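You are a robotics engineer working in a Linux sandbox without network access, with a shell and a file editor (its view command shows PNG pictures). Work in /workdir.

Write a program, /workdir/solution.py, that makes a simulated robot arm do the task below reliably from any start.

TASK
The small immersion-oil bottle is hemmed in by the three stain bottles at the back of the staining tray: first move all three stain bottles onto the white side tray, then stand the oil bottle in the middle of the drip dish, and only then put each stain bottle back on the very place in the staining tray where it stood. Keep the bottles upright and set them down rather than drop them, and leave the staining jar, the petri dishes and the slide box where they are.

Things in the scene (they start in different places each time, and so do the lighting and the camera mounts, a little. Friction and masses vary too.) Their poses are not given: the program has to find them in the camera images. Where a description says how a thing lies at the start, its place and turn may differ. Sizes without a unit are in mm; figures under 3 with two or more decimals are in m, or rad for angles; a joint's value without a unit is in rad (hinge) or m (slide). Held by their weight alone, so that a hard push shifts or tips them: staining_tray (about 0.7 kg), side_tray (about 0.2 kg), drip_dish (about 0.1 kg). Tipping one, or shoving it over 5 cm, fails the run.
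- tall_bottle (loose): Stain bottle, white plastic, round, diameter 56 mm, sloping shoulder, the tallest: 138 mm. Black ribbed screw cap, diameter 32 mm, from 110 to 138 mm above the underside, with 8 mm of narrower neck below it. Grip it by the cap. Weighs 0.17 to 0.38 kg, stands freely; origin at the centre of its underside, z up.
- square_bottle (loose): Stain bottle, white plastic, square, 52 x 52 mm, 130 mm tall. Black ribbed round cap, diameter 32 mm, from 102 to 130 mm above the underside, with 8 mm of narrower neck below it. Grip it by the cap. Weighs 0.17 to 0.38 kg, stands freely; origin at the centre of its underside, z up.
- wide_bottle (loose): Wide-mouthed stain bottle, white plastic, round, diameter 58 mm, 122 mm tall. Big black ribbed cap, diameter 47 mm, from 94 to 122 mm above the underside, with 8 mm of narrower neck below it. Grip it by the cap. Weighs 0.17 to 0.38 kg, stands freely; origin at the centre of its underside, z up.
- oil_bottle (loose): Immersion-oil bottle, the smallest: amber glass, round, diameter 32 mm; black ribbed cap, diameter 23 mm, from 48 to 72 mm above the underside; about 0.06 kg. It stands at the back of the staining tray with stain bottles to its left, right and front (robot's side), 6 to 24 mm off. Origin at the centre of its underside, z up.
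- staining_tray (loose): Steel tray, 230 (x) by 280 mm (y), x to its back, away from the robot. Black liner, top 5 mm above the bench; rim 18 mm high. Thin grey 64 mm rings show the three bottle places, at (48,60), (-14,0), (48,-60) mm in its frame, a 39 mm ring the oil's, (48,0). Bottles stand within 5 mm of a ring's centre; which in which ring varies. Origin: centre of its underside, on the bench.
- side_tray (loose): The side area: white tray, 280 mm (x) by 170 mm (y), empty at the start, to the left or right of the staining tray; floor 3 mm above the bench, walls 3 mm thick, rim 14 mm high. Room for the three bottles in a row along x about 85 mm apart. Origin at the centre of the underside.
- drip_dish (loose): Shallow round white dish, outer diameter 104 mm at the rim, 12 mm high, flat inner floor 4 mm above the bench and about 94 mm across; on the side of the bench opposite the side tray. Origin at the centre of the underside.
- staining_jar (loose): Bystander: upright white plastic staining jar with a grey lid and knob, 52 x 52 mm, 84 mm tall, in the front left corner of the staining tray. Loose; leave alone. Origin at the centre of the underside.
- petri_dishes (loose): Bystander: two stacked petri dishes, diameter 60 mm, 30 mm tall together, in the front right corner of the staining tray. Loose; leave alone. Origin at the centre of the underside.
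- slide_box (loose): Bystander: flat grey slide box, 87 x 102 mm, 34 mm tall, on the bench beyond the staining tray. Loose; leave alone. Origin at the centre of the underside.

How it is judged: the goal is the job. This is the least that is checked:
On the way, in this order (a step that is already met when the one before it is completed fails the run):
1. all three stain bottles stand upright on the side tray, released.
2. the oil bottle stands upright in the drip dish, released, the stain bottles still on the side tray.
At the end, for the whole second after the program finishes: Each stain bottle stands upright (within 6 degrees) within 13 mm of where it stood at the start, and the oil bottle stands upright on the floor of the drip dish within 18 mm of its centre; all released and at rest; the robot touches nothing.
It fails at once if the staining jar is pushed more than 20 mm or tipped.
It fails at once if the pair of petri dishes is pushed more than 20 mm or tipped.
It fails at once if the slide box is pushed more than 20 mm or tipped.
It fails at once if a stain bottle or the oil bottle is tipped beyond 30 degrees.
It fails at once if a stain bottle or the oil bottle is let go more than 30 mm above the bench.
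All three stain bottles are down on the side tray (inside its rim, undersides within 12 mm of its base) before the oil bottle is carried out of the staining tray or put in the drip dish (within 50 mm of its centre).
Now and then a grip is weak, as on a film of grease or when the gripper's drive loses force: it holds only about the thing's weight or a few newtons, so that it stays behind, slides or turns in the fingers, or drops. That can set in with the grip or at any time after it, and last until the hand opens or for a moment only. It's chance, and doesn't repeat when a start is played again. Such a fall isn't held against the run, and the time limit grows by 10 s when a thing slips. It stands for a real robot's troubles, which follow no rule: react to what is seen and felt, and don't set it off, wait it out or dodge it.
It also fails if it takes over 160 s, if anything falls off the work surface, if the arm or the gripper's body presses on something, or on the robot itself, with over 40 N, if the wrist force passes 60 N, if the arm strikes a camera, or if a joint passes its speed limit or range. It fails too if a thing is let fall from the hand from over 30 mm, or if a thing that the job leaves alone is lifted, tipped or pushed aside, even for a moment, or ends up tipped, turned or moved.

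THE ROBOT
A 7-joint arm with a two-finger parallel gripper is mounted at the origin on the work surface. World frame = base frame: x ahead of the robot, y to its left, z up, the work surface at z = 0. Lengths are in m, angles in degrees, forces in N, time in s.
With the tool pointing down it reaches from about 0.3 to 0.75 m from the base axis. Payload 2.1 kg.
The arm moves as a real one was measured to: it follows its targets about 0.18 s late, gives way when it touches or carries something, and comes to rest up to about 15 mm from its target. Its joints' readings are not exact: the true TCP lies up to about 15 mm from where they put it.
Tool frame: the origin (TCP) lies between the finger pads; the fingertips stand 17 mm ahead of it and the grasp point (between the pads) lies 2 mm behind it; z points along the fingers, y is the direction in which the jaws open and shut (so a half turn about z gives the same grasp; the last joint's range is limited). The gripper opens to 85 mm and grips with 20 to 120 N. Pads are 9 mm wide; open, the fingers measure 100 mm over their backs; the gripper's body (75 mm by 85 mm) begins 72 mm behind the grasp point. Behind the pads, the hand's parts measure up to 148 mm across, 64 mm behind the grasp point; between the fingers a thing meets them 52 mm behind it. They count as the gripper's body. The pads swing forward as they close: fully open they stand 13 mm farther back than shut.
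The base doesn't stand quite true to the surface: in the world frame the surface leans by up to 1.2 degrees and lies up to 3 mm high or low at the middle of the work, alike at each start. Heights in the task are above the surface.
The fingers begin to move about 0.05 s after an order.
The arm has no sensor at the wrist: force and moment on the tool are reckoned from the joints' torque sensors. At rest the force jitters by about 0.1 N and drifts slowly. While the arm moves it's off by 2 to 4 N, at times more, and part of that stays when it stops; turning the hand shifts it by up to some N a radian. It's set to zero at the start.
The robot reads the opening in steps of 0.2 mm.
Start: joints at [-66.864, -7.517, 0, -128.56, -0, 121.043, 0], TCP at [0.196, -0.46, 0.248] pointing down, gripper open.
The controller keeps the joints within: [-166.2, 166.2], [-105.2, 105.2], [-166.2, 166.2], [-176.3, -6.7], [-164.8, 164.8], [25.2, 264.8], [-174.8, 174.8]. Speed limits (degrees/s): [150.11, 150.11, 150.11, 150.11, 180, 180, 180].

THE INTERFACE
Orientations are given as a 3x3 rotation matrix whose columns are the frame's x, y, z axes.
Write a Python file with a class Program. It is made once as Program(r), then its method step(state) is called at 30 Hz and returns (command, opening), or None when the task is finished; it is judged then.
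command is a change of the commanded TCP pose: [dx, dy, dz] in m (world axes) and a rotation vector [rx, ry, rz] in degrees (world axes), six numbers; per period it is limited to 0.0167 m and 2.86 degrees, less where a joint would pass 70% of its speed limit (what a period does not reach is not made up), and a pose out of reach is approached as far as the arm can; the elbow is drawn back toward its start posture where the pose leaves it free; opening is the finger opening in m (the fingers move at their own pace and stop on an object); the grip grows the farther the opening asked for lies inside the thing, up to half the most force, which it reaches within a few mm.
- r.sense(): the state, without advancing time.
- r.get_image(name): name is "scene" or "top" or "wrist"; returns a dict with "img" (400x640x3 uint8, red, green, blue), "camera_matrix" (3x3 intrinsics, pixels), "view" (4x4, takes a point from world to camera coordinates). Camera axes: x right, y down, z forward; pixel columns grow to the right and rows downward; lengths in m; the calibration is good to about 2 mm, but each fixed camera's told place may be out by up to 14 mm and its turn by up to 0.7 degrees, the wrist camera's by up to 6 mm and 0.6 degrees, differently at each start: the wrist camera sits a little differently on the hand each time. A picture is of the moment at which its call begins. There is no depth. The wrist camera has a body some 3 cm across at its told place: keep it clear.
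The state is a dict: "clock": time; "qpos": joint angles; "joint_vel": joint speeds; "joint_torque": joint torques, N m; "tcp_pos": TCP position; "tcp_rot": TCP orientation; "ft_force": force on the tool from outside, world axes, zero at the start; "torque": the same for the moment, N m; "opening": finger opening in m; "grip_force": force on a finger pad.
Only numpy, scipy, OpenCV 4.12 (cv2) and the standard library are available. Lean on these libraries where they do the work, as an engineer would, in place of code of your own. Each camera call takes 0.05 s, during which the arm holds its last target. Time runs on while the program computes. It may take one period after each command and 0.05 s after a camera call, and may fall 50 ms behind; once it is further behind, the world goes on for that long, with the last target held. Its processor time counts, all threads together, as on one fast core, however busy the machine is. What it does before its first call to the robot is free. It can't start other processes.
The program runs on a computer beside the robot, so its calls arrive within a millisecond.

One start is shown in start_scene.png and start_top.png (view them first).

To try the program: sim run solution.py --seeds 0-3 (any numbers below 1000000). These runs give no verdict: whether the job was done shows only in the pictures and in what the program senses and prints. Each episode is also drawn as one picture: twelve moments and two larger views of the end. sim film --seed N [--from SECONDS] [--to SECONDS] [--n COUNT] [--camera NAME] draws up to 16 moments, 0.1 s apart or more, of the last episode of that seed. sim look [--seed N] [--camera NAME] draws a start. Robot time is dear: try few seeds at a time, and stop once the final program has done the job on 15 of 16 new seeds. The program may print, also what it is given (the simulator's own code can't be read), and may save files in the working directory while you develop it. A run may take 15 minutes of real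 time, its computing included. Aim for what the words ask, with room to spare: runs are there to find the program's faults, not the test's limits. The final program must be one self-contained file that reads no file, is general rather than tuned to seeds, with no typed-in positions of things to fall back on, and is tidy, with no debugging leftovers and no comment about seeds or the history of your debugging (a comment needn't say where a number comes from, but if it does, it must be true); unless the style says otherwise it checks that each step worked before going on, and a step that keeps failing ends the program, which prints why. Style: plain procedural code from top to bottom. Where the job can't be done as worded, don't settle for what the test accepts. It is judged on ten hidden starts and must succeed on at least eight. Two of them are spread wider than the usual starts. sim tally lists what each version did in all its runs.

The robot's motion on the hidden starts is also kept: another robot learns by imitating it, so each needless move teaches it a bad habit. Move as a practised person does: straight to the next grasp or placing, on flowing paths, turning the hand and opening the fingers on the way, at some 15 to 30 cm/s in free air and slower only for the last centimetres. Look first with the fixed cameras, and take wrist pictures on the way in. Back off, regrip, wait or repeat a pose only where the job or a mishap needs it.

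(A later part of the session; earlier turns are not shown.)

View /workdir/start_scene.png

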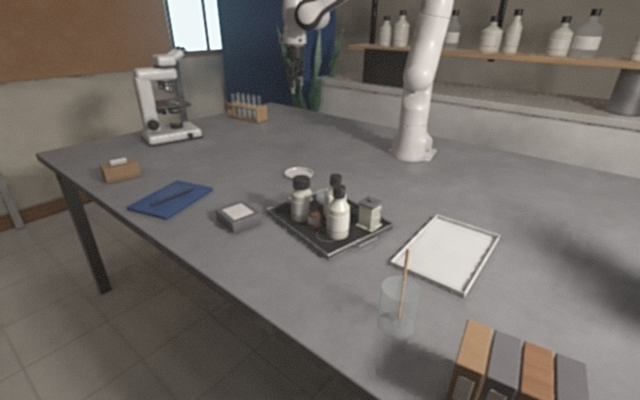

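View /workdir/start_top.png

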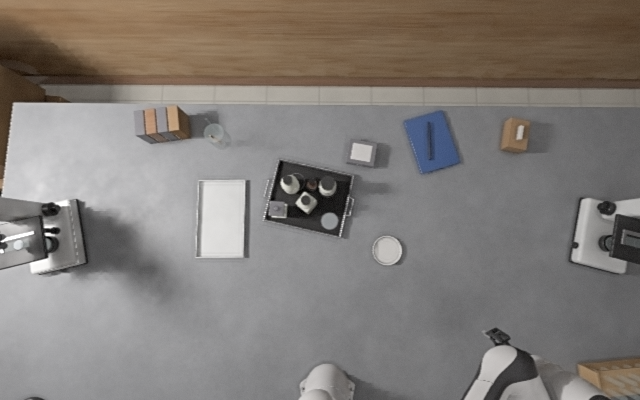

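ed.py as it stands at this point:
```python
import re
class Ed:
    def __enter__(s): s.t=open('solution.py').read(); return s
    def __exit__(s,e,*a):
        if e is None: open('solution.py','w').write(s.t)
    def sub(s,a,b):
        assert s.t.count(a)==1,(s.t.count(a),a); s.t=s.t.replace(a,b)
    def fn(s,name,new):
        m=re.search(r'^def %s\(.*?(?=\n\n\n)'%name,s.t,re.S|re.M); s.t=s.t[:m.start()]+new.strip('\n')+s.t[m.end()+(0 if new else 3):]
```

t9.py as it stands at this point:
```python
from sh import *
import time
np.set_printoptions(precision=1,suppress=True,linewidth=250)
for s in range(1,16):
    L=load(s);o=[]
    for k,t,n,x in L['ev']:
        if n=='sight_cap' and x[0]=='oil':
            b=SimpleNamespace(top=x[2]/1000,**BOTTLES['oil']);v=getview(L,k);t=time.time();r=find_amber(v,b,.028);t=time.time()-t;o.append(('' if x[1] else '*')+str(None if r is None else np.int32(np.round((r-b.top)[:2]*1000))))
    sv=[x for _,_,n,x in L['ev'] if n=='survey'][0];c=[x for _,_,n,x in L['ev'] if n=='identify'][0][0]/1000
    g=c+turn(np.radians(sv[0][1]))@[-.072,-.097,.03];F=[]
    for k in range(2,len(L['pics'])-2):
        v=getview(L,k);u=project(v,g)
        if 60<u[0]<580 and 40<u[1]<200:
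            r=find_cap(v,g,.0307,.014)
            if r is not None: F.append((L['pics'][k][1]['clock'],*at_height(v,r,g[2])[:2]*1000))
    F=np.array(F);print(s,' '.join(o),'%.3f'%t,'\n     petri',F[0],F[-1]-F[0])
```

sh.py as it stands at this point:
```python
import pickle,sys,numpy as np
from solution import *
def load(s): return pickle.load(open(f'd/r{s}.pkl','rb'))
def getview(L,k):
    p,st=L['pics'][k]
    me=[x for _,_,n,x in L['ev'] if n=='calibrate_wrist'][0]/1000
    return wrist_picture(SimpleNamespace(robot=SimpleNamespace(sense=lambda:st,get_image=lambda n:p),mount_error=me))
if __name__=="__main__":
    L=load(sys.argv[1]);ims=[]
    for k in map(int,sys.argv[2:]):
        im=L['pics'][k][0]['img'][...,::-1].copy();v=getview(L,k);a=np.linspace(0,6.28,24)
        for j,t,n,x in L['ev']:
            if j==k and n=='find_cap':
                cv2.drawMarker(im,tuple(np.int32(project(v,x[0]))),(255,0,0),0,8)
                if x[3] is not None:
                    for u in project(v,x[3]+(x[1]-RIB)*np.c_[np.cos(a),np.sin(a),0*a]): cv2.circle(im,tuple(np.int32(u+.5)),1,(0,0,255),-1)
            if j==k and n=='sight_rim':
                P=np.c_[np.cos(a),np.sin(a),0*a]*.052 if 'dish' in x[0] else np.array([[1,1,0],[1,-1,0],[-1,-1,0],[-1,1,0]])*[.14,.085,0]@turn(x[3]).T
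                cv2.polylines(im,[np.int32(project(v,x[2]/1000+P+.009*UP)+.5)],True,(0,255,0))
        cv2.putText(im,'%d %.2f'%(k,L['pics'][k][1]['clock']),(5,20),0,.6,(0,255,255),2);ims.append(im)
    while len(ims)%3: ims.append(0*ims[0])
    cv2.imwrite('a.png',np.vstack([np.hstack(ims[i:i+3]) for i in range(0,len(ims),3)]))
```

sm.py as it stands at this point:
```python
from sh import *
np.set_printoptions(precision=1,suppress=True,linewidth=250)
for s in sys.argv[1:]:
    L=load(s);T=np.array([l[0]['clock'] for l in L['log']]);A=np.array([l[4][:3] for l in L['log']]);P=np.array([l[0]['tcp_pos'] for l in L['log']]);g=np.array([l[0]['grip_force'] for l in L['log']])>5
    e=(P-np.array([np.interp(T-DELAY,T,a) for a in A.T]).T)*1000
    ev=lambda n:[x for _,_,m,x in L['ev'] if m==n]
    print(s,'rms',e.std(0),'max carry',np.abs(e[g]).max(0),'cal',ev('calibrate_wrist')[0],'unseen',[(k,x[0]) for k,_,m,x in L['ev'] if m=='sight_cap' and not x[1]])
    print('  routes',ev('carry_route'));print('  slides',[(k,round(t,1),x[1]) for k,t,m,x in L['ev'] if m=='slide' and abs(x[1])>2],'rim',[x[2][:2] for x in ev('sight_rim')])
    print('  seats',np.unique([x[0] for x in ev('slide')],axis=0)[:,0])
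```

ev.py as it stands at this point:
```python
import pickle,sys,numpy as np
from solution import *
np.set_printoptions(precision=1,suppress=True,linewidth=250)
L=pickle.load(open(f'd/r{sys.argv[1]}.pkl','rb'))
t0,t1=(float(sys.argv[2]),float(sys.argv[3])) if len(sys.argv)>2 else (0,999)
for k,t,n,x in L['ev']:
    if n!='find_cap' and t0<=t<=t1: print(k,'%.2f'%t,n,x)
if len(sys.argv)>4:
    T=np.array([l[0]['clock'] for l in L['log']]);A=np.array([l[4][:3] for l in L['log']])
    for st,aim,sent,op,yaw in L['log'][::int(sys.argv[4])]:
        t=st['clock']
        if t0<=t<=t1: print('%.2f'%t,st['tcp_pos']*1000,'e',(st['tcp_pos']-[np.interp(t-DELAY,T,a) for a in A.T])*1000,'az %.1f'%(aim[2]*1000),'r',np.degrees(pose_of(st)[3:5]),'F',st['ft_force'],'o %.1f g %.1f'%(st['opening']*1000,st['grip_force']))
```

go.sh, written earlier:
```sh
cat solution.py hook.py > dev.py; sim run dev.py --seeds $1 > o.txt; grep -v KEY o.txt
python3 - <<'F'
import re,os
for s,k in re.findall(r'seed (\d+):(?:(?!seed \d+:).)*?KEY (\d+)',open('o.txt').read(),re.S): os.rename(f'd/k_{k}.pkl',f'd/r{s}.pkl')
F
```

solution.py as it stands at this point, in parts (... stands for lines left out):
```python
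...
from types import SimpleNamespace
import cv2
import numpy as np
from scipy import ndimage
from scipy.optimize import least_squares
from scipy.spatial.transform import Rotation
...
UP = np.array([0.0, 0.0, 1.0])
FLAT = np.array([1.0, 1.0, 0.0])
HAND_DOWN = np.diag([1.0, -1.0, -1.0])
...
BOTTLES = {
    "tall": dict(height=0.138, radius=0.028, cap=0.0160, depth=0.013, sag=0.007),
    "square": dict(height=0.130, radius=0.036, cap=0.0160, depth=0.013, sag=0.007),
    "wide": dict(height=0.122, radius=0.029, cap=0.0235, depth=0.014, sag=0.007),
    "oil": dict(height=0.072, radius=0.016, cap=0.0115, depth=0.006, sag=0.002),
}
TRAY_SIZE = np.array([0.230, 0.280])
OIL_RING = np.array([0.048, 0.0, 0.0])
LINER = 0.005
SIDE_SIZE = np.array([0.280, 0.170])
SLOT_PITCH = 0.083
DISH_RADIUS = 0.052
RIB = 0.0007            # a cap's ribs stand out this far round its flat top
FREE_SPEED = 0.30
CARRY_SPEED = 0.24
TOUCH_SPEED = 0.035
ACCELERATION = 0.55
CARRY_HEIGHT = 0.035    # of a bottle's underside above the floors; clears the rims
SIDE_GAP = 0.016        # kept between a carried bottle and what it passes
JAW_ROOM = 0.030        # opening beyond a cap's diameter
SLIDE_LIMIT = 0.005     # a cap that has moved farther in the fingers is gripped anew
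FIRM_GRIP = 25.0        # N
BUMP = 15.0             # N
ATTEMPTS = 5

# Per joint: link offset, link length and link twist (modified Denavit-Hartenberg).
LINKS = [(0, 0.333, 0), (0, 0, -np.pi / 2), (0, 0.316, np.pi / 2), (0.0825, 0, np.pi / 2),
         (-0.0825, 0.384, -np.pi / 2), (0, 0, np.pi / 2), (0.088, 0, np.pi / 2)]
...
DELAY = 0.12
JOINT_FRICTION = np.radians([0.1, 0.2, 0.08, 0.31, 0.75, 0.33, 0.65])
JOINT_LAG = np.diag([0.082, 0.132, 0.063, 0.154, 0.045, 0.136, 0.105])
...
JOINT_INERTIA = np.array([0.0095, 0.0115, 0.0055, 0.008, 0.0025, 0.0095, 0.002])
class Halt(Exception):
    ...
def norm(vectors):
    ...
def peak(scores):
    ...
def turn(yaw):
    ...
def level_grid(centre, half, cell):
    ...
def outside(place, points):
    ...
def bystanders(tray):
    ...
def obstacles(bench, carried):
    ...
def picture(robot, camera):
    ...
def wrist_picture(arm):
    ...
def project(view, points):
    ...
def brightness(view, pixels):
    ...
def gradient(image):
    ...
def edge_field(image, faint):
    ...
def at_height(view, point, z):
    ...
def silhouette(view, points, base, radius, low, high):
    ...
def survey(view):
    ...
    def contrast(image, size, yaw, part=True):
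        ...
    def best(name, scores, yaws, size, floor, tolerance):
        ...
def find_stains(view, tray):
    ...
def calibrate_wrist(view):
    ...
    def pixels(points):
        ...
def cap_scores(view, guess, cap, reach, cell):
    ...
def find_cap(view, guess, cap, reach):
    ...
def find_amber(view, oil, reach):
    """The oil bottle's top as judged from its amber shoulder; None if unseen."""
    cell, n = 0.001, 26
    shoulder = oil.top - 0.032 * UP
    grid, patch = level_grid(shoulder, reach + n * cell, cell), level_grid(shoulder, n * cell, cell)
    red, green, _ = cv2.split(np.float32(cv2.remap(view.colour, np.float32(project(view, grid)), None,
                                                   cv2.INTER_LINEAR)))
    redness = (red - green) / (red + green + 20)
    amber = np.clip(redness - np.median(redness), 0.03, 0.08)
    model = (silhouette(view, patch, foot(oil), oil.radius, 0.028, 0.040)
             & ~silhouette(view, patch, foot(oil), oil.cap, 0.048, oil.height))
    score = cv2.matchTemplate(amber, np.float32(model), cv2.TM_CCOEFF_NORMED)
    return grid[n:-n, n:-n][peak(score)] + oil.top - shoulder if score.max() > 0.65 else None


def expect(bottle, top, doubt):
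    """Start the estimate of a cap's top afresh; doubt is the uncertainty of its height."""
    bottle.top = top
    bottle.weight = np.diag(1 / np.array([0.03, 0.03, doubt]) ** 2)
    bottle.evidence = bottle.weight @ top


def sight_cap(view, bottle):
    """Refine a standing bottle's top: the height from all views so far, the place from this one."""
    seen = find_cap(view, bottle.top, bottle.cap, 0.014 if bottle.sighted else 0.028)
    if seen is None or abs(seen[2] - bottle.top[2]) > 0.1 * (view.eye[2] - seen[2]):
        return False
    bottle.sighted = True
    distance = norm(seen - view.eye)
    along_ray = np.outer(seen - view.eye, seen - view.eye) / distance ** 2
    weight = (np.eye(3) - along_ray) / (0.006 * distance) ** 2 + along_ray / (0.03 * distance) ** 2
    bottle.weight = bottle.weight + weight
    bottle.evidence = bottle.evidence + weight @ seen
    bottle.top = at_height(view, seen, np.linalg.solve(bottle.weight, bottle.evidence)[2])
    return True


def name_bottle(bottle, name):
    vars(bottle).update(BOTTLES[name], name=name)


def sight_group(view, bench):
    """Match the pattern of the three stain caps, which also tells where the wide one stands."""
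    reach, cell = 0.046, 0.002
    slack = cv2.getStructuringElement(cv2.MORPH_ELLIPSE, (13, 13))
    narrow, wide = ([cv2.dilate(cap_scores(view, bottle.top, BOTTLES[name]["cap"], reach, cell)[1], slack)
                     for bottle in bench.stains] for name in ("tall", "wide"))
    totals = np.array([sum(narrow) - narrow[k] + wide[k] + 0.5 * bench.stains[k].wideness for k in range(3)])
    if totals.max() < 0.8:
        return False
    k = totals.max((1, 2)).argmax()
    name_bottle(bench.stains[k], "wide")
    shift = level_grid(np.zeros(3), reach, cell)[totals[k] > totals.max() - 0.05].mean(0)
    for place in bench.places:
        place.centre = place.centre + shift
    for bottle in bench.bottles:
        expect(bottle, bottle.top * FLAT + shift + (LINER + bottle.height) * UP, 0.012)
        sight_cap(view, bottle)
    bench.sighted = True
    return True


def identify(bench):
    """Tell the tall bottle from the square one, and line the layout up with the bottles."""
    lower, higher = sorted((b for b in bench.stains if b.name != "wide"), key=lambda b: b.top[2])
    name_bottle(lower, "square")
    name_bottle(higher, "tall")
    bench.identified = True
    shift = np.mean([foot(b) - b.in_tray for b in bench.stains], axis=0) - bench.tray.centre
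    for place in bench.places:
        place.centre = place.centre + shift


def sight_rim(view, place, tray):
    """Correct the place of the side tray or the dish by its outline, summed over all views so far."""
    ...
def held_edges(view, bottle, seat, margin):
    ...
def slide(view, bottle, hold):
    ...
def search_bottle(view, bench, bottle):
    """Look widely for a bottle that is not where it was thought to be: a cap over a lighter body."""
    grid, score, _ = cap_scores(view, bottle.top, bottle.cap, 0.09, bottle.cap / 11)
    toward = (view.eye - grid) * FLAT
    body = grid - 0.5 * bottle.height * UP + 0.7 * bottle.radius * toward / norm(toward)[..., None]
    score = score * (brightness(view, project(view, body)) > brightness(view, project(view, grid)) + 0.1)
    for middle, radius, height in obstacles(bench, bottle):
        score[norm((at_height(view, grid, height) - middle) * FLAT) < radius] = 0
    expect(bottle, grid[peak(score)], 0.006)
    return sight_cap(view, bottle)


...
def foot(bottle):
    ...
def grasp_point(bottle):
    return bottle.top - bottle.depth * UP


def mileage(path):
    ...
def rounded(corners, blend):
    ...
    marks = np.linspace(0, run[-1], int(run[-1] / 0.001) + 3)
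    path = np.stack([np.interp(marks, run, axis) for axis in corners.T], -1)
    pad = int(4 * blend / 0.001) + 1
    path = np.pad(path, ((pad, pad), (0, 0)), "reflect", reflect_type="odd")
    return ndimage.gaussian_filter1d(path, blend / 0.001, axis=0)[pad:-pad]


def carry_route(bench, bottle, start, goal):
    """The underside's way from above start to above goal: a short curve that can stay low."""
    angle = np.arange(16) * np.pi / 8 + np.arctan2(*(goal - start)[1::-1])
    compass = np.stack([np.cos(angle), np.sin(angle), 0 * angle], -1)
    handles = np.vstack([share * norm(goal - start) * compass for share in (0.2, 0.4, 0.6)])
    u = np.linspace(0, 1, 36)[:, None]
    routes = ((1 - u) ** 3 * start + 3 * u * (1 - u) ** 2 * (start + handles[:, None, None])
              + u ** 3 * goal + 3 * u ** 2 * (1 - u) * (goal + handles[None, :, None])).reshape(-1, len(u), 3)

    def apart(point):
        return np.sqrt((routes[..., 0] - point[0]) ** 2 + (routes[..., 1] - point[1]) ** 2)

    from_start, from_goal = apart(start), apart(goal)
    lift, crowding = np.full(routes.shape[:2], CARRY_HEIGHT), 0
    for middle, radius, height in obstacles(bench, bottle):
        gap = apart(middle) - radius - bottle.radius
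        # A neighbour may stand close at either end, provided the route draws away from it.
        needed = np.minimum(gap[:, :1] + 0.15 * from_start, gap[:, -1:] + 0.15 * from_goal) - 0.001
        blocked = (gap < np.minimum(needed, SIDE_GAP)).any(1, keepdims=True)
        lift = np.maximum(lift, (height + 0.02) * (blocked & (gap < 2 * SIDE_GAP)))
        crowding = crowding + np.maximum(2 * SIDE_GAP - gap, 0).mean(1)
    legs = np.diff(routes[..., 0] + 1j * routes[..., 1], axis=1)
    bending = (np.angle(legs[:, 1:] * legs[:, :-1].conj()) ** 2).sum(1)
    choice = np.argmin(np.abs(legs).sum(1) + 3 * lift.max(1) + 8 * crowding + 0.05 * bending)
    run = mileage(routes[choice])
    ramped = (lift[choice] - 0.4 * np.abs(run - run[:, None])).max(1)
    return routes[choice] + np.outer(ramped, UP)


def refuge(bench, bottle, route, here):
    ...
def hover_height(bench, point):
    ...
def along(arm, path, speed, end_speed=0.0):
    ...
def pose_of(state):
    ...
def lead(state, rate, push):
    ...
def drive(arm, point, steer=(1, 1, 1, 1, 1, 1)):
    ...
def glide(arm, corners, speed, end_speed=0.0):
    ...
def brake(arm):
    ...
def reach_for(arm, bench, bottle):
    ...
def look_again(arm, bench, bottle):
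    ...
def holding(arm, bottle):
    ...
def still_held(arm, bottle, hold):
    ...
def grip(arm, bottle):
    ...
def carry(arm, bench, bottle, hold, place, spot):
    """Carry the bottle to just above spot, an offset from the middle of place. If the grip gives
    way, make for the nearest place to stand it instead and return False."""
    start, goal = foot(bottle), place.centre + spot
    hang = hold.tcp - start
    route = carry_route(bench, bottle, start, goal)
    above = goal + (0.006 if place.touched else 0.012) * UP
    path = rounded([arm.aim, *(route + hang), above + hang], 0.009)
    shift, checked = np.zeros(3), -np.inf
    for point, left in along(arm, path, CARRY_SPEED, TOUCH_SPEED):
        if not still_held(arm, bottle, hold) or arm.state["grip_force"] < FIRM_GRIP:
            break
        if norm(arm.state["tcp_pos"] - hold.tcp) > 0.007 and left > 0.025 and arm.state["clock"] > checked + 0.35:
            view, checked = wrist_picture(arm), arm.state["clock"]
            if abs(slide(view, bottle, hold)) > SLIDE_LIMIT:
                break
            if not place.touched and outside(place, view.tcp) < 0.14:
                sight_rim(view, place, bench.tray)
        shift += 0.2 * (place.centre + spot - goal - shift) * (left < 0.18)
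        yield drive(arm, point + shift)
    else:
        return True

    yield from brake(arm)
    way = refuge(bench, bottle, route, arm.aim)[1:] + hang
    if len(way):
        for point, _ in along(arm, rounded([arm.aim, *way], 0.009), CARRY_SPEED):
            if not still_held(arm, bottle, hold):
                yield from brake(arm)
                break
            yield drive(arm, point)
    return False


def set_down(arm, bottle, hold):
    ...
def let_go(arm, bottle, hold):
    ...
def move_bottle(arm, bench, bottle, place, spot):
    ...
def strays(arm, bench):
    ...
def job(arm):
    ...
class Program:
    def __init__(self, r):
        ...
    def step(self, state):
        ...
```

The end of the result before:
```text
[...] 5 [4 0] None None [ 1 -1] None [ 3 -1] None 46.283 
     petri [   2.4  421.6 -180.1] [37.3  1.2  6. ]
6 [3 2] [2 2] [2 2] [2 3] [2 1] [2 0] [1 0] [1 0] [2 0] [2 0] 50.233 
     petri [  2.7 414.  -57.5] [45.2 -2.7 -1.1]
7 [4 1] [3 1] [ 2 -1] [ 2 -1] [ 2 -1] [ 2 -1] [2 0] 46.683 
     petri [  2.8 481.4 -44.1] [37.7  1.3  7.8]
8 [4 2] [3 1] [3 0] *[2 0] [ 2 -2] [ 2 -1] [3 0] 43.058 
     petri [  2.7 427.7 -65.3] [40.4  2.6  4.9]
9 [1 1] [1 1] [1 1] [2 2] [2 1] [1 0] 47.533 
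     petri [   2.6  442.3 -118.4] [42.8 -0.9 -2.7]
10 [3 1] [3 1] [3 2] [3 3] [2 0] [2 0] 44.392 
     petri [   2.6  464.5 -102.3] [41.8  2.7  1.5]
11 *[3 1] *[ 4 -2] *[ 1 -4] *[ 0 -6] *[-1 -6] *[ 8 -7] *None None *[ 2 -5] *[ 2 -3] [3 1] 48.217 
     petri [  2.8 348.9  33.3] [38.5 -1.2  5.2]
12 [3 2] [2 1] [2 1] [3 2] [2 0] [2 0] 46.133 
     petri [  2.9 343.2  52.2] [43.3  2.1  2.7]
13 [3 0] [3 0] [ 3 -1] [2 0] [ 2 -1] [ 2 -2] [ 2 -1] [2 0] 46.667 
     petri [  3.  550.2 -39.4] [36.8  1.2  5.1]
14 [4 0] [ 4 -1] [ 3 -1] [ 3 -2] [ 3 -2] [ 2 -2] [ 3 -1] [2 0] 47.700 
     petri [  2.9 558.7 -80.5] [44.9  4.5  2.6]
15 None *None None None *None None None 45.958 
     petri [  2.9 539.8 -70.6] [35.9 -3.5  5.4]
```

```bash
cd /workdir; python3 - <<'E'
from ed import Ed
with Ed() as e:
    e.sub("oil.radius, 0.028, 0.040","oil.radius, 0.034, 0.042")
    e.sub("oil.cap, 0.048, oil.height","oil.cap, 0.051, oil.height")
    e.sub("    redness = (red - green) / (red + green + 20)\n","    redness = cv2.GaussianBlur((red - green) / (red + green + 20), (0, 0), 1)\n")
    e.sub("0.03, 0.08)","0.015, 0.07)");e.sub("score.max() > 0.65","score.max() > 0.6")
    e.fn('sight_cap','''
def sight_cap(view, bottle):
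    """Refine a standing bottle's top: the height from all views so far, the place from this one."""
    reach = 0.014 if bottle.sighted else 0.028
    seen = find_cap(view, bottle.top, bottle.cap, reach)
    if seen is None or abs(seen[2] - bottle.top[2]) > 0.1 * (view.eye[2] - seen[2]):
        # In shade the oil bottle's small cap is lost against the liner, but its glass still shows.
        seen = find_amber(view, bottle, 1.5 * reach) if bottle.name == "oil" else None
        if seen is not None:
            bottle.top, bottle.sighted = seen, True
        return seen is not None
    distance = norm(seen - view.eye)
    along_ray = np.outer(seen - view.eye, seen - view.eye) / distance ** 2
    weight = (np.eye(3) - along_ray) / (0.006 * distance) ** 2 + along_ray / (0.03 * distance) ** 2
    bottle.weight = bottle.weight + weight
    bottle.evidence = bottle.evidence + weight @ seen
    bottle.top = at_height(view, seen, np.linalg.solve(bottle.weight, bottle.evidence)[2])
    bottle.sighted = True
    return True
''')
    e.sub("    return bottle.top - bottle.depth * UP","    return bottle.top - [CREEP, 0, bottle.depth]")
    e.sub("SLIDE_LIMIT =","CREEP = 0.0013          # the hand drifts outward by about this much while the fingers close\nSLIDE_LIMIT =")
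    e.sub("""    for place in bench.places:
        place.centre = place.centre + shift


def sight_rim""","""    for place in bench.places:
        place.centre = place.centre + shift
    for bottle in bench.bottles:
        expect(bottle, bottle.top * FLAT + (bench.tray.centre[2] + bottle.height) * UP, 0.003)


def sight_rim""")
E
python3 t9.py | grep -v petri; cat > t10.py <<'E'
from sh import *
ims=[]
for s in (1,3,4,5,7,8,9,10,11,12,13,15):
    L=load(s);sv=[x for _,_,n,x in L['ev'] if n=='survey'][0];c=[x for _,_,n,x in L['ev'] if n=='identify'][0][0]/1000
    g=c+turn(np.radians(sv[0][1]))@[-.072,-.097,.02];ks=[k for k,_,n,x in L['ev'] if n=='carry_route']
    a=getview(L,ks[1]);b=min((getview(L,k) for k in range(ks[-2],len(L['pics'])-3)),key=lambda v:norm(v.tcp-a.tcp))
    P=[np.exp(brightness(v,project(v,level_grid(g,.06,.0004))))-20 for v in(a,b)]
    m=np.full(P[0].shape,255,np.uint8);cv2.circle(m,(150,150),95,0,-1);m[200:,200:]=0
    _,W=cv2.findTransformECC(P[0],P[1],np.eye(2,3,dtype=np.float32),cv2.MOTION_TRANSLATION,(3,100,1e-5),m,15);P[1]=cv2.warpAffine(P[1],W,m.shape,flags=cv2.WARP_INVERSE_MAP|1)
    ims.append(np.uint8(np.clip(np.dstack([P[0],P[0],P[1]]),0,255)))
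cv2.imwrite('a.png',np.vstack([np.hstack(ims[i:i+6]) for i in(0,6)]))
E
python3 t10.py
```

View /workdir/a.png

```text
1 [0 0] [0 0] [1 0] [1 0] [1 0] [0 0] 51.683 
2 [1 1] [1 0] [0 0] [1 1] [0 0] [1 0] 47.100 
3 *[ 3 -1] [1 1] *[1 0] [1 0] [ 1 -1] [ 1 -1] [2 0] 47.525 
4 *[-2  1] [2 0] [1 0] [ 1 -1] [ 1 -1] [ 1 -1] [ 1 -1] 47.083 
5 [2 0] [2 0] [-1 -1] [0 0] [1 0] [ 1 -1] [ 1 -1] 46.283 
6 [1 1] [1 1] [1 1] [1 1] [1 0] [ 0 -1] [0 0] [ 0 -1] [1 0] [ 0 -1] 50.233 
7 [2 1] [2 1] [1 0] [1 0] [1 0] [ 1 -1] [1 0] 46.683 
8 [0 0] [1 1] [1 0] *[0 1] [ 1 -1] [1 0] [1 0] 43.058 
9 [0 0] [0 0] [ 0 -1] [0 0] [ 0 -1] [ 0 -1] 47.533 
10 [1 0] [1 0] [1 1] [1 1] [1 0] [1 0] 44.392 
11 *[1 0] *[ 2 -2] *[ 0 -3] *[-1 -5] *[-2 -5] *[ 6 -5] *None None *[ 1 -3] *[ 0 -2] [1 1] 48.217 
12 [1 1] [1 0] [1 0] [2 1] [1 0] [ 0 -1] 46.133 
13 [ 1 -1] [1 0] [1 0] [1 0] [1 0] [ 1 -1] [1 0] [1 0] 46.667 
14 [2 0] [ 2 -1] [ 1 -1] [ 2 -1] [ 2 -1] [ 1 -1] [ 1 -1] [1 0] 47.700 
15 [ 1 -1] *[1 0] [ 1 -1] [ 1 -1] *[ 3 -6] [ 1 -1] [ 1 -1] 45.958
```

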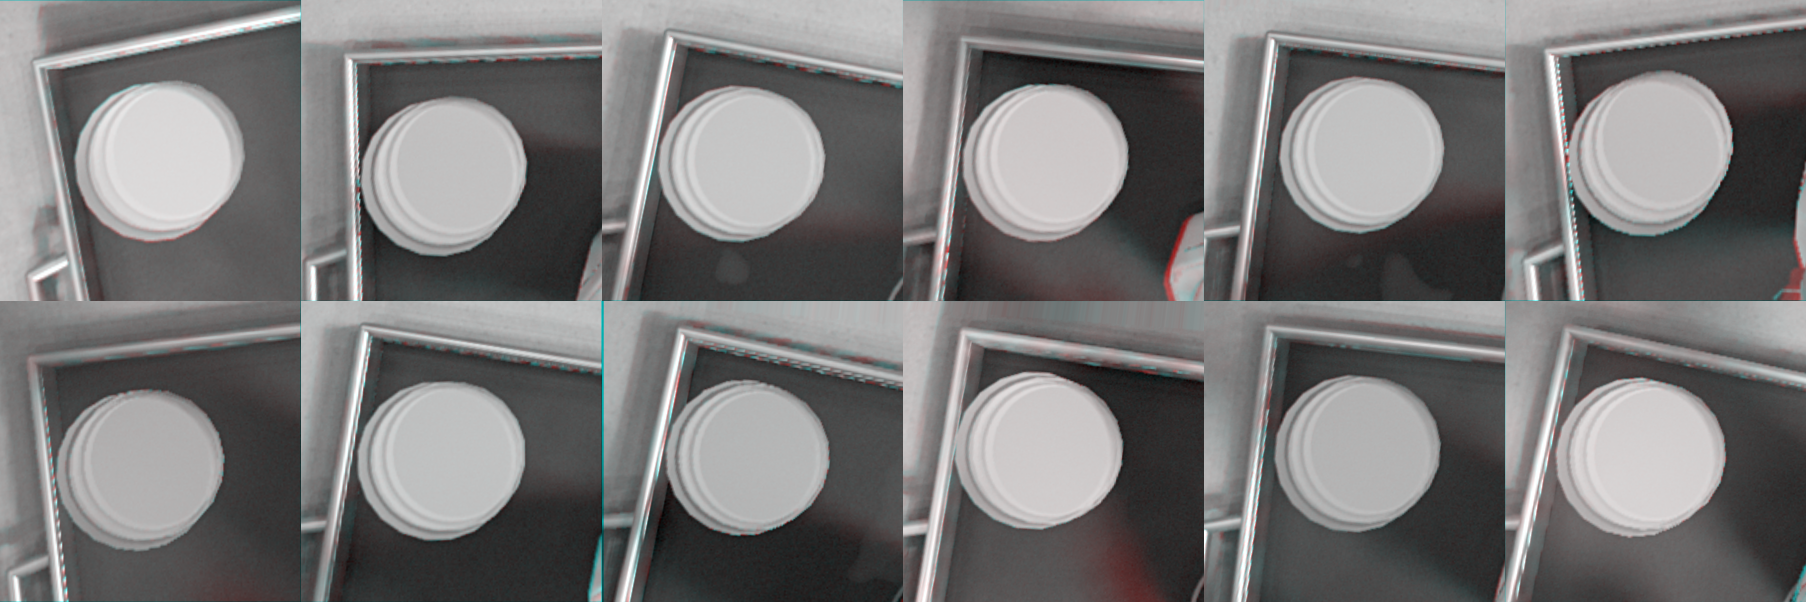

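```bash
cd /workdir; python3 - <<'E'
from ed import Ed
with Ed() as e:
    e.sub("""    for bottle in bench.bottles:
        expect(bottle, bottle.top * FLAT + (bench.tray.centre[2] + bottle.height) * UP, 0.003)
""","""    expect(bench.oil, bench.oil.top * FLAT + (bench.tray.centre[2] + bench.oil.height) * UP, 0.003)
""")
    e.sub("""    expect(bottle, grid[peak(score)], 0.006)
""","""    amber = find_amber(view, bottle, 0.09) if bottle is bench.oil else None
    expect(bottle, grid[peak(score)] if amber is None else amber, 0.006)
""")
E
cat > inj.py <<'E'

_Q=Program
class Program(_Q):
    PLAN={1:('stay',0,0),3:('drop',1.15,9),5:('slide',1.9,3),7:('drop',1.3,9),9:('slide',1.0,4),11:('drop',.75,9)}
    n=0;left=0;ev=None;mask=0
    def step(s,st):
        C=[x for _,_,m,x in _L['ev'] if m=='carry_route']
        if len(C)>s.n: s.n=len(C);s.t0=st['clock'];s.ev=s.PLAN.get(s.n);s.z0=st['tcp_pos'][2];s.d=2*BOTTLES[C[-1][0]]['cap']
        if s.ev and st['clock']>=s.t0+s.ev[1]:
            print('INJECT',s.ev,round(st['clock'],2));s.mode=s.ev[0];s.left=s.ev[2] or 99;s.ev=None
        if s.left and s.mode=='stay' and (st['tcp_pos'][2]>s.z0+.028 or s.arm.opening>s.d): s.left=0;s.mask=0
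        if s.left: s.mask=6
        R=s.arm.robot
        if s.mask:
            s.mask-=1;f=lambda x:dict(x,grip_force=60.,opening=s.d-.002);st=f(st);R.sense=lambda:f(R.r.sense())
        else: R.sense=R.r.sense
        o=super().step(st)
        if s.left and o: s.left-=1;return o[0],s.d+.001
        return o
E
sed 's/hook.py >/hook.py inj.py >/' go.sh > goi.sh; bash goi.sh 16-18; python3 sm.py 16 17 18 | grep -v seats
```

```text
seed 16: ran (18.55 s, 0.62 s of it while the program computed)
  peaks (forces smoothed over 0.04 s; joint_speed as a share of its limit): {'wrist_N': 10.54, 'joint_speed': 0.27}
  printed:
    INJECT ('stay', 0, 0) 4.45
    The wide bottle slipped; gripping it anew.
    The wide bottle stands on the side tray, 1 mm off.
    INJECT ('drop', 1.15, 9) 14.57
    The tall bottle left the fingers; looking for it.
    Stopped: the tall bottle is not to be seen standing; it may have fallen over.
seed 17: ran (29.31 s, 0.56 s of it while the program computed)
  peaks (forces smoothed over 0.04 s; joint_speed as a share of its limit): {'wrist_N': 10.09, 'joint_speed': 0.31}
  printed:
    INJECT ('stay', 0, 0) 4.36
    The tall bottle slipped; gripping it anew.
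    The tall bottle stands on the side tray, 2 mm off.
    INJECT ('drop', 1.15, 9) 14.21
    The wide bottle left the fingers; looking for it.
    The wide bottle stands on the side tray, 2 mm off.
    INJECT ('slide', 1.9, 3) 25.09
    The square bottle left the fingers; looking for it.
    Stopped: the square bottle is not to be seen standing; it may have fallen over.
seed 18: ran (28.15 s, 0.63 s of it while the program computed)
  peaks (forces smoothed over 0.04 s; joint_speed as a share of its limit): {'wrist_N': 9.06, 'joint_speed': 0.32}
  printed:
    INJECT ('stay', 0, 0) 3.7
    The square bottle slipped; gripping it anew.
    The square bottle stands on the side tray, 2 mm off.
    INJECT ('drop', 1.15, 9) 12.93
    The wide bottle left the fingers; looking for it.
    The wide bottle stands on the side tray, 4 mm off.
    INJECT ('slide', 1.9, 3) 23.83
    The tall bottle left the fingers; looking for it.
    Stopped: the tall bottle is not to be seen standing; it may have fallen over.
seed 16 drawn, picture: /workdir/pics/film_38_16.png
seed 17 drawn, picture: /workdir/pics/film_38_17.png
seed 18 drawn, picture: /workdir/pics/film_38_18.png
3 run
16 rms [2.4 3.1 3.3] max carry [ 5.1  7.2 10.5] cal [-3.9 -0.3  4.7] unseen [(3, 'wide'), (5, 'wide'), (25, 'tall'), (26, 'tall')]
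  routes [('wide', 35, 322, 298), ('wide', 35, 320, 297), ('tall', 35, 380, 340)]
  slides [(8, 4.7, 7.5), (9, 5.9, -2.3), (23, 14.9, inf), (24, 15.3, inf)] rim [array([489. , 208.7]), array([497. , 212.7])]
17 rms [2.2 2.3 2.7] max carry [5.5 7.3 9.8] cal [ 3.2 -0.4  5.9] unseen [(2, 'square'), (3, 'square'), (18, 'wide'), (19, 'wide'), (44, 'square'), (45, 'square')]
  routes [('tall', 35, 378, 373), ('tall', 35, 378, 373), ('wide', 35, 420, 375), ('wide', 35, 222, 222), ('square', 92, 484, 472)]
  slides [(8, 4.6, 7.4), (9, 5.7, -5.8), (24, 14.6, inf), (25, 15.0, inf), (33, 19.7, 2.5), (43, 25.8, inf)] rim [array([459.9, 352.5]), array([459.9, 352.5]), array([467.9, 366.5])]
18 rms [1.9 2.5 2.4] max carry [6.9 7.6 8.9] cal [-4.3  1.7  5.2] unseen [(42, 'tall'), (43, 'tall')]
  routes [('square', 35, 338, 338), ('square', 35, 338, 337), ('wide', 35, 419, 408), ('wide', 35, 227, 227), ('tall', 35, 520, 469)]
  slides [(6, 4.0, 6.4), (7, 5.2, -3.2), (13, 8.5, -3.0), (21, 13.3, inf), (22, 13.7, inf), (31, 18.5, 2.3), (41, 24.5, inf)] rim [array([ 438. , -481.1]), array([ 432. , -495.1])]
```

```bash
cd /workdir; python3 sh.py 16 22 23 24 25 26 29; cp a.png b.png; python3 sh.py 17 42 44 48; cp a.png c.png;python3 sh.py 18 40 42 46; python3 -c "
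import cv2,numpy as np
cv2.imwrite('a.png',np.vstack([cv2.imread(n+'.png') for n in 'bca']))"; python3 ev.py 16 14.4 15.5 1;  python3 ev.py 16 4.4 7 2
```

View /workdir/a.png

```text
22 14.48 slide (array([ -0.2,  -0. , -13.7]), -0.0)
23 14.90 slide (array([ -0.2,  -0. , -13.7]), inf)
24 15.32 slide (array([ -0.2,  -0. , -13.7]), inf)
14.42 [536.9 -58.5 169.7] e [-2.1 -5.7  2.5] az 166.8 r [ 0.1 -0.7] F [ 1.9  0.7 -1.6] o 29.7 g 60.1
14.45 [541.5 -50.1 169.3] e [-1.6 -4.5  2.2] az 166.8 r [ 0.2 -0.7] F [ 2.6  0.5 -2.9] o 29.7 g 60.1
14.53 [550.7 -27.4 167.9] e [-0.8 -0.3  0.9] az 166.7 r [ 0.3 -0.5] F [ 2.4  2.1 -2.4] o 29.7 g 60.0
14.57 [553.4 -18.3 167.3] e [-0.7  1.2  0.3] az 166.5 r [ 0.3 -0.5] F [ 3.2  2.2 -2. ] o 30.0 g 60.0
14.60 [555.5  -9.7 166.6] e [-0.5  3.1 -0.3] az 166.4 r [ 0.4 -0.4] F [ 3.1  3.4 -1.7] o 30.0 g 60.0
14.63 [557.   -2.2 166. ] e [-0.7  4.1 -0.9] az 166.3 r [ 0.4 -0.3] F [ 2.   2.7 -1.3] o 30.0 g 60.0
14.67 [558.2   4.9 165.4] e [-1.   4.7 -1.3] az 166.2 r [ 0.5 -0.2] F [ 1.3  1.6 -0.2] o 30.0 g 60.0
14.70 [559.1  12.1 165.3] e [-0.9  4.8 -1.4] az 166.2 r [ 0.5 -0.3] F [ 2.7  1.4 -0.2] o 30.0 g 60.0
14.73 [559.5  19.7 165.5] e [-0.9  3.7 -1.2] az 166.1 r [ 0.6 -0.3] F [3.  0.1 0.9] o 30.0 g 60.0
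14.77 [559.4  27.6 165.7] e [-1.1  2.6 -0.9] az 166.0 r [ 0.6 -0.3] F [2.6 0.2 0.5] o 30.0 g 60.0
14.80 [558.9  35.6 165.7] e [-1.1  1.8 -0.7] az 165.9 r [ 0.7 -0.3] F [ 3.2  0.4 -0. ] o 30.0 g 60.0
14.83 [558.3  43.7 165.7] e [-0.9  1.4 -0.6] az 165.9 r [ 0.7 -0.3] F [2.9 1.3 0.5] o 30.0 g 60.0
14.87 [557.4  52.  165.7] e [-0.5  1.5 -0.6] az 165.8 r [ 0.8 -0.2] F [3.5 1.  1.5] o 30.0 g 60.0
14.95 [554.3  73.  165.5] e [ 0.9  2.6 -0.6] az 165.9 r [ 0.8 -0. ] F [2.4 2.1 0.6] o 30.0 g 60.0
14.98 [552.9  81.2 165.5] e [ 1.6  3.1 -0.5] az 165.9 r [0.8 0. ] F [ 2.7  2.8 -0.3] o 30.0 g 60.0
15.02 [551.4  88.7 165.5] e [ 1.7  5.7 -0.5] az 165.9 r [0.8 0.1] F [ 2.5  4.2 -0.4] o 30.0 g 60.0
15.05 [550.2  94.8 165.4] e [ 1.8  7.2 -0.5] az 165.9 r [0.8 0.2] F [ 2.5  4.4 -0.3] o 30.0 g 60.0
15.08 [549.2  99.  165.4] e [ 1.9  8.  -0.5] az 165.4 r [0.8 0.2] F [ 2.7  3.6 -0. ] o 18.0 g 0.0
15.12 [548.5 101.4 165.3] e [ 1.7  8.9 -0.6] az 165.4 r [0.8 0.3] F [2.3 3.2 0. ] o 18.0 g 0.0
15.15 [548.2 102.4 165.2] e [ 1.7  8.9 -0.6] az 165.4 r [0.8 0.3] F [ 2.   2.4 -0.1] o 19.4 g 0.0
15.18 [548.1 102.4 165.2] e [ 1.8  8.5 -0.7] az 165.4 r [0.8 0.3] F [2.8 1.3 0.3] o 23.9 g 0.0
15.22 [548.1 102.  165. ] e [ 1.8  7.9 -0.7] az 165.4 r [0.8 0.3] F [2.8 1.3 0.3] o 28.9 g 0.0
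15.25 [548.2 101.6 164.8] e [ 1.9  7.3 -0.9] az 165.4 r [0.8 0.4] F [ 2.4  1.2 -0.1] o 33.9 g 0.0
15.28 [548.1 101.2 164.5] e [ 1.9  6.9 -1. ] az 165.4 r [0.8 0.4] F [ 2.7  1.2 -0.4] o 38.9 g 0.0
15.37 [548.1 100.4 163.9] e [ 1.9  6.  -1.5] az 165.9 r [0.8 0.4] F [ 2.9  1.2 -0.4] o 51.5 g 0.0
15.40 [548.1 100.2 163.8] e [ 1.9  5.8 -1.6] az 166.6 r [0.8 0.5] F [ 2.5  1.4 -0.6] o 56.4 g 0.0
15.43 [548.1 100.1 163.6] e [ 1.9  5.7 -1.8] az 168.1 r [0.8 0.5] F [ 2.6  1.3 -0.7] o 61.5 g 0.0
15.47 [548.1 100.  163.6] e [ 1.9  5.5 -1.9] az 170.3 r [0.8 0.5] F [ 2.5  1.1 -0.7] o 66.4 g 0.0
15.50 [548.1  99.7 163.6] e [ 1.9  5.3 -2. ] az 173.0 r [0.7 0.5] F [ 2.4  1.2 -0.3] o 71.5 g 0.0
8 4.68 slide (array([ -0.9,  -0. , -14.8]), 7.5)
9 5.87 slide (array([ -0.9,  -0. , -14.8]), -2.3)
10 6.98 carry_route ('wide', 35, 320, 297)
4.42 [546.1 -59.6 114.1] e [ 1.6  0.1 -1.2] az 115.8 r [-0.3  0.1] F [ 3.1  1.6 -3.1] o 44.9 g 62.0
4.48 [545.9 -59.5 113.8] e [ 1.4  0.2 -1.5] az 118.0 r [-0.4  0.2] F [ 2.7  2.  -0.4] o 45.0 g 60.0
4.55 [546.  -59.7 114.4] e [ 1.5 -0.1 -1.1] az 122.9 r [-0.4  0.1] F [ 2.6  1.8 -1.5] o 45.0 g 60.0
4.62 [546.9 -60.4 117.1] e [ 2.3 -0.8  0.8] az 130.2 r [-0.5 -0.1] F [ 1.7  1.3 -1.4] o 45.0 g 60.0
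4.73 [547.  -61.8 126.8] e [ 2.1 -2.2  5.1] az 131.3 r [-0.7 -0.5] F [ 2.7  1.2 -1. ] o 45.0 g 60.0
4.80 [546.  -62.3 134.2] e [ 0.8 -2.6  7.7] az 128.7 r [-0.7 -0.5] F [ 2.4  0.5 -0.4] o 45.0 g 60.0
4.87 [546.  -61.9 139.6] e [ 0.5 -2.3 10. ] az 126.4 r [-0.8 -0.7] F [2.7 1.1 0.6] o 45.0 g 60.0
4.93 [546.2 -60.9 140.4] e [ 0.7 -1.3 10.5] az 124.0 r [-0.7 -0.7] F [2.  1.6 0.1] o 45.0 g 60.0
5.00 [545.3 -59.9 138.8] e [-0.3 -0.3 10.2] az 121.7 r [-0.6 -0.6] F [2.3 1.1 0.4] o 45.0 g 60.0
5.07 [544.1 -59.3 136.5] e [-1.6  0.3  9.9] az 119.4 r [-0.6 -0.3] F [ 2.6  1.5 -0.2] o 45.0 g 60.0
5.13 [543.1 -59.3 134. ] e [-2.6  0.4  9.5] az 117.0 r [-0.6 -0. ] F [2.9 1.8 0.2] o 45.0 g 60.0
5.20 [542.2 -59.5 131.5] e [-3.4  0.1  9.2] az 114.7 r [-0.5  0.2] F [2.5 2.6 0.9] o 45.0 g 60.0
5.27 [541.9 -59.7 129. ] e [-3.7 -0.   9.1] az 112.4 r [-0.4  0.3] F [2.8 2.3 1.6] o 45.0 g 60.0
5.33 [542.2 -59.7 126.6] e [-3.5 -0.   9. ] az 110.0 r [-0.3  0.3] F [2.6 2.3 1.9] o 45.0 g 60.0
5.40 [542.6 -59.6 124.2] e [-3.   0.1  9. ] az 107.7 r [-0.3  0.3] F [3.5 2.1 1.9] o 45.0 g 60.0
5.47 [543.2 -59.5 121.9] e [-2.4  0.2  9. ] az 105.4 r [-0.2  0.3] F [3.  1.6 2.3] o 45.0 g 60.0
5.53 [543.8 -59.4 119.5] e [-1.8  0.3  8.9] az 103.0 r [-0.2  0.2] F [3.  2.  1.9] o 45.0 g 60.0
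5.60 [544.3 -59.3 117.2] e [-1.3  0.3  8.9] az 100.7 r [-0.1  0.2] F [3.2 2.1 1.5] o 45.0 g 60.0
5.67 [544.8 -59.3 114.9] e [-0.8  0.3  9. ] az 98.4 r [-0.1  0.2] F [3.3 2.4 1.8] o 45.0 g 60.0
5.73 [545.3 -59.3 112.6] e [-0.4  0.4  9. ] az 113.7 r [-0.1  0.1] F [3.3 2.3 1.4] o 48.1 g 0.4
5.80 [545.6 -59.4 111. ] e [-0.   0.3  9.3] az 113.7 r [-0.1  0.1] F [ 2.9  2.  -0.8] o 49.4 g 0.3
5.92 [545.7 -59.8 111.4] e [ 0.1 -0.2  2. ] az 114.5 r [0. 0.] F [3.  1.9 0.1] o 66.4 g 0.0
5.98 [545.7 -60.  111.3] e [ 0.3 -0.4 -0.6] az 114.5 r [0.1 0. ] F [3.  1.9 0.6] o 75.9 g 0.0
6.05 [545.5 -60.1 111.2] e [ 0.8 -0.6 -2.1] az 114.5 r [0.1 0.1] F [3.1 2.1 0. ] o 76.9 g 0.0
6.12 [545.5 -60.1 111.2] e [ 1.8 -0.6 -2.8] az 114.5 r [0.1 0.1] F [3.  1.9 0.2] o 76.9 g 0.0
6.18 [545.6 -59.9 111.2] e [ 2.4 -0.5 -3.1] az 114.5 r [0.1 0.1] F [ 2.8  1.9 -0. ] o 76.9 g 0.0
6.25 [545.7 -59.7 111.5] e [ 2.7 -0.3 -2.9] az 114.5 r [0. 0.] F [2.8 1.7 0.1] o 76.9 g 0.0
6.32 [546.  -59.6 112.2] e [ 3.1 -0.2 -2.3] az 114.5 r [-0. -0.] F [2.7 1.9 0.1] o 76.9 g 0.0
6.38 [546.3 -59.5 113. ] e [ 3.4 -0.2 -1.5] az 114.5 r [-0.1 -0.1] F [2.4 1.7 0.3] o 76.9 g 0.0
6.45 [546.6 -59.6 113.9] e [ 3.7 -0.3 -0.6] az 114.5 r [-0.1 -0.2] F [2.4 1.7 0.2] o 76.9 g 0.0
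6.52 [546.6 -59.7 114.5] e [ 3.8 -0.4 -0. ] az 114.5 r [-0.1 -0.2] F [2.8 1.8 0.1] o 76.9 g 0.0
6.58 [546.2 -59.8 114.8] e [ 3.4 -0.5  0.3] az 114.5 r [-0.1 -0.3] F [ 2.8  2.4 -0.1] o 76.9 g 0.0
6.65 [545.6 -59.9 114.8] e [ 2.8 -0.6  0.3] az 114.5 r [-0.1 -0.2] F [ 2.7  1.7 -0.5] o 76.9 g 0.0
6.72 [545.  -59.9 114.7] e [ 2.1 -0.6  0.2] az 114.5 r [-0.1 -0.2] F [ 2.8  2.  -0.5] o 75.6 g 0.0
6.78 [544.5 -59.8 114.5] e [ 1.7 -0.5  0. ] az 114.5 r [-0.1 -0.2] F [ 2.8  1.6 -0.4] o 66.1 g 0.0
6.85 [544.3 -59.7 114.3] e [ 1.4 -0.4 -0.2] az 114.5 r [-0.1 -0.1] F [ 2.7  1.7 -0.4] o 56.1 g 0.0
6.92 [544.2 -59.5 114.3] e [ 1.3 -0.2 -0.2] az 114.5 r [-0.1 -0.1] F [ 0.9  3.9 11.3] o 46.2 g 17.5
```

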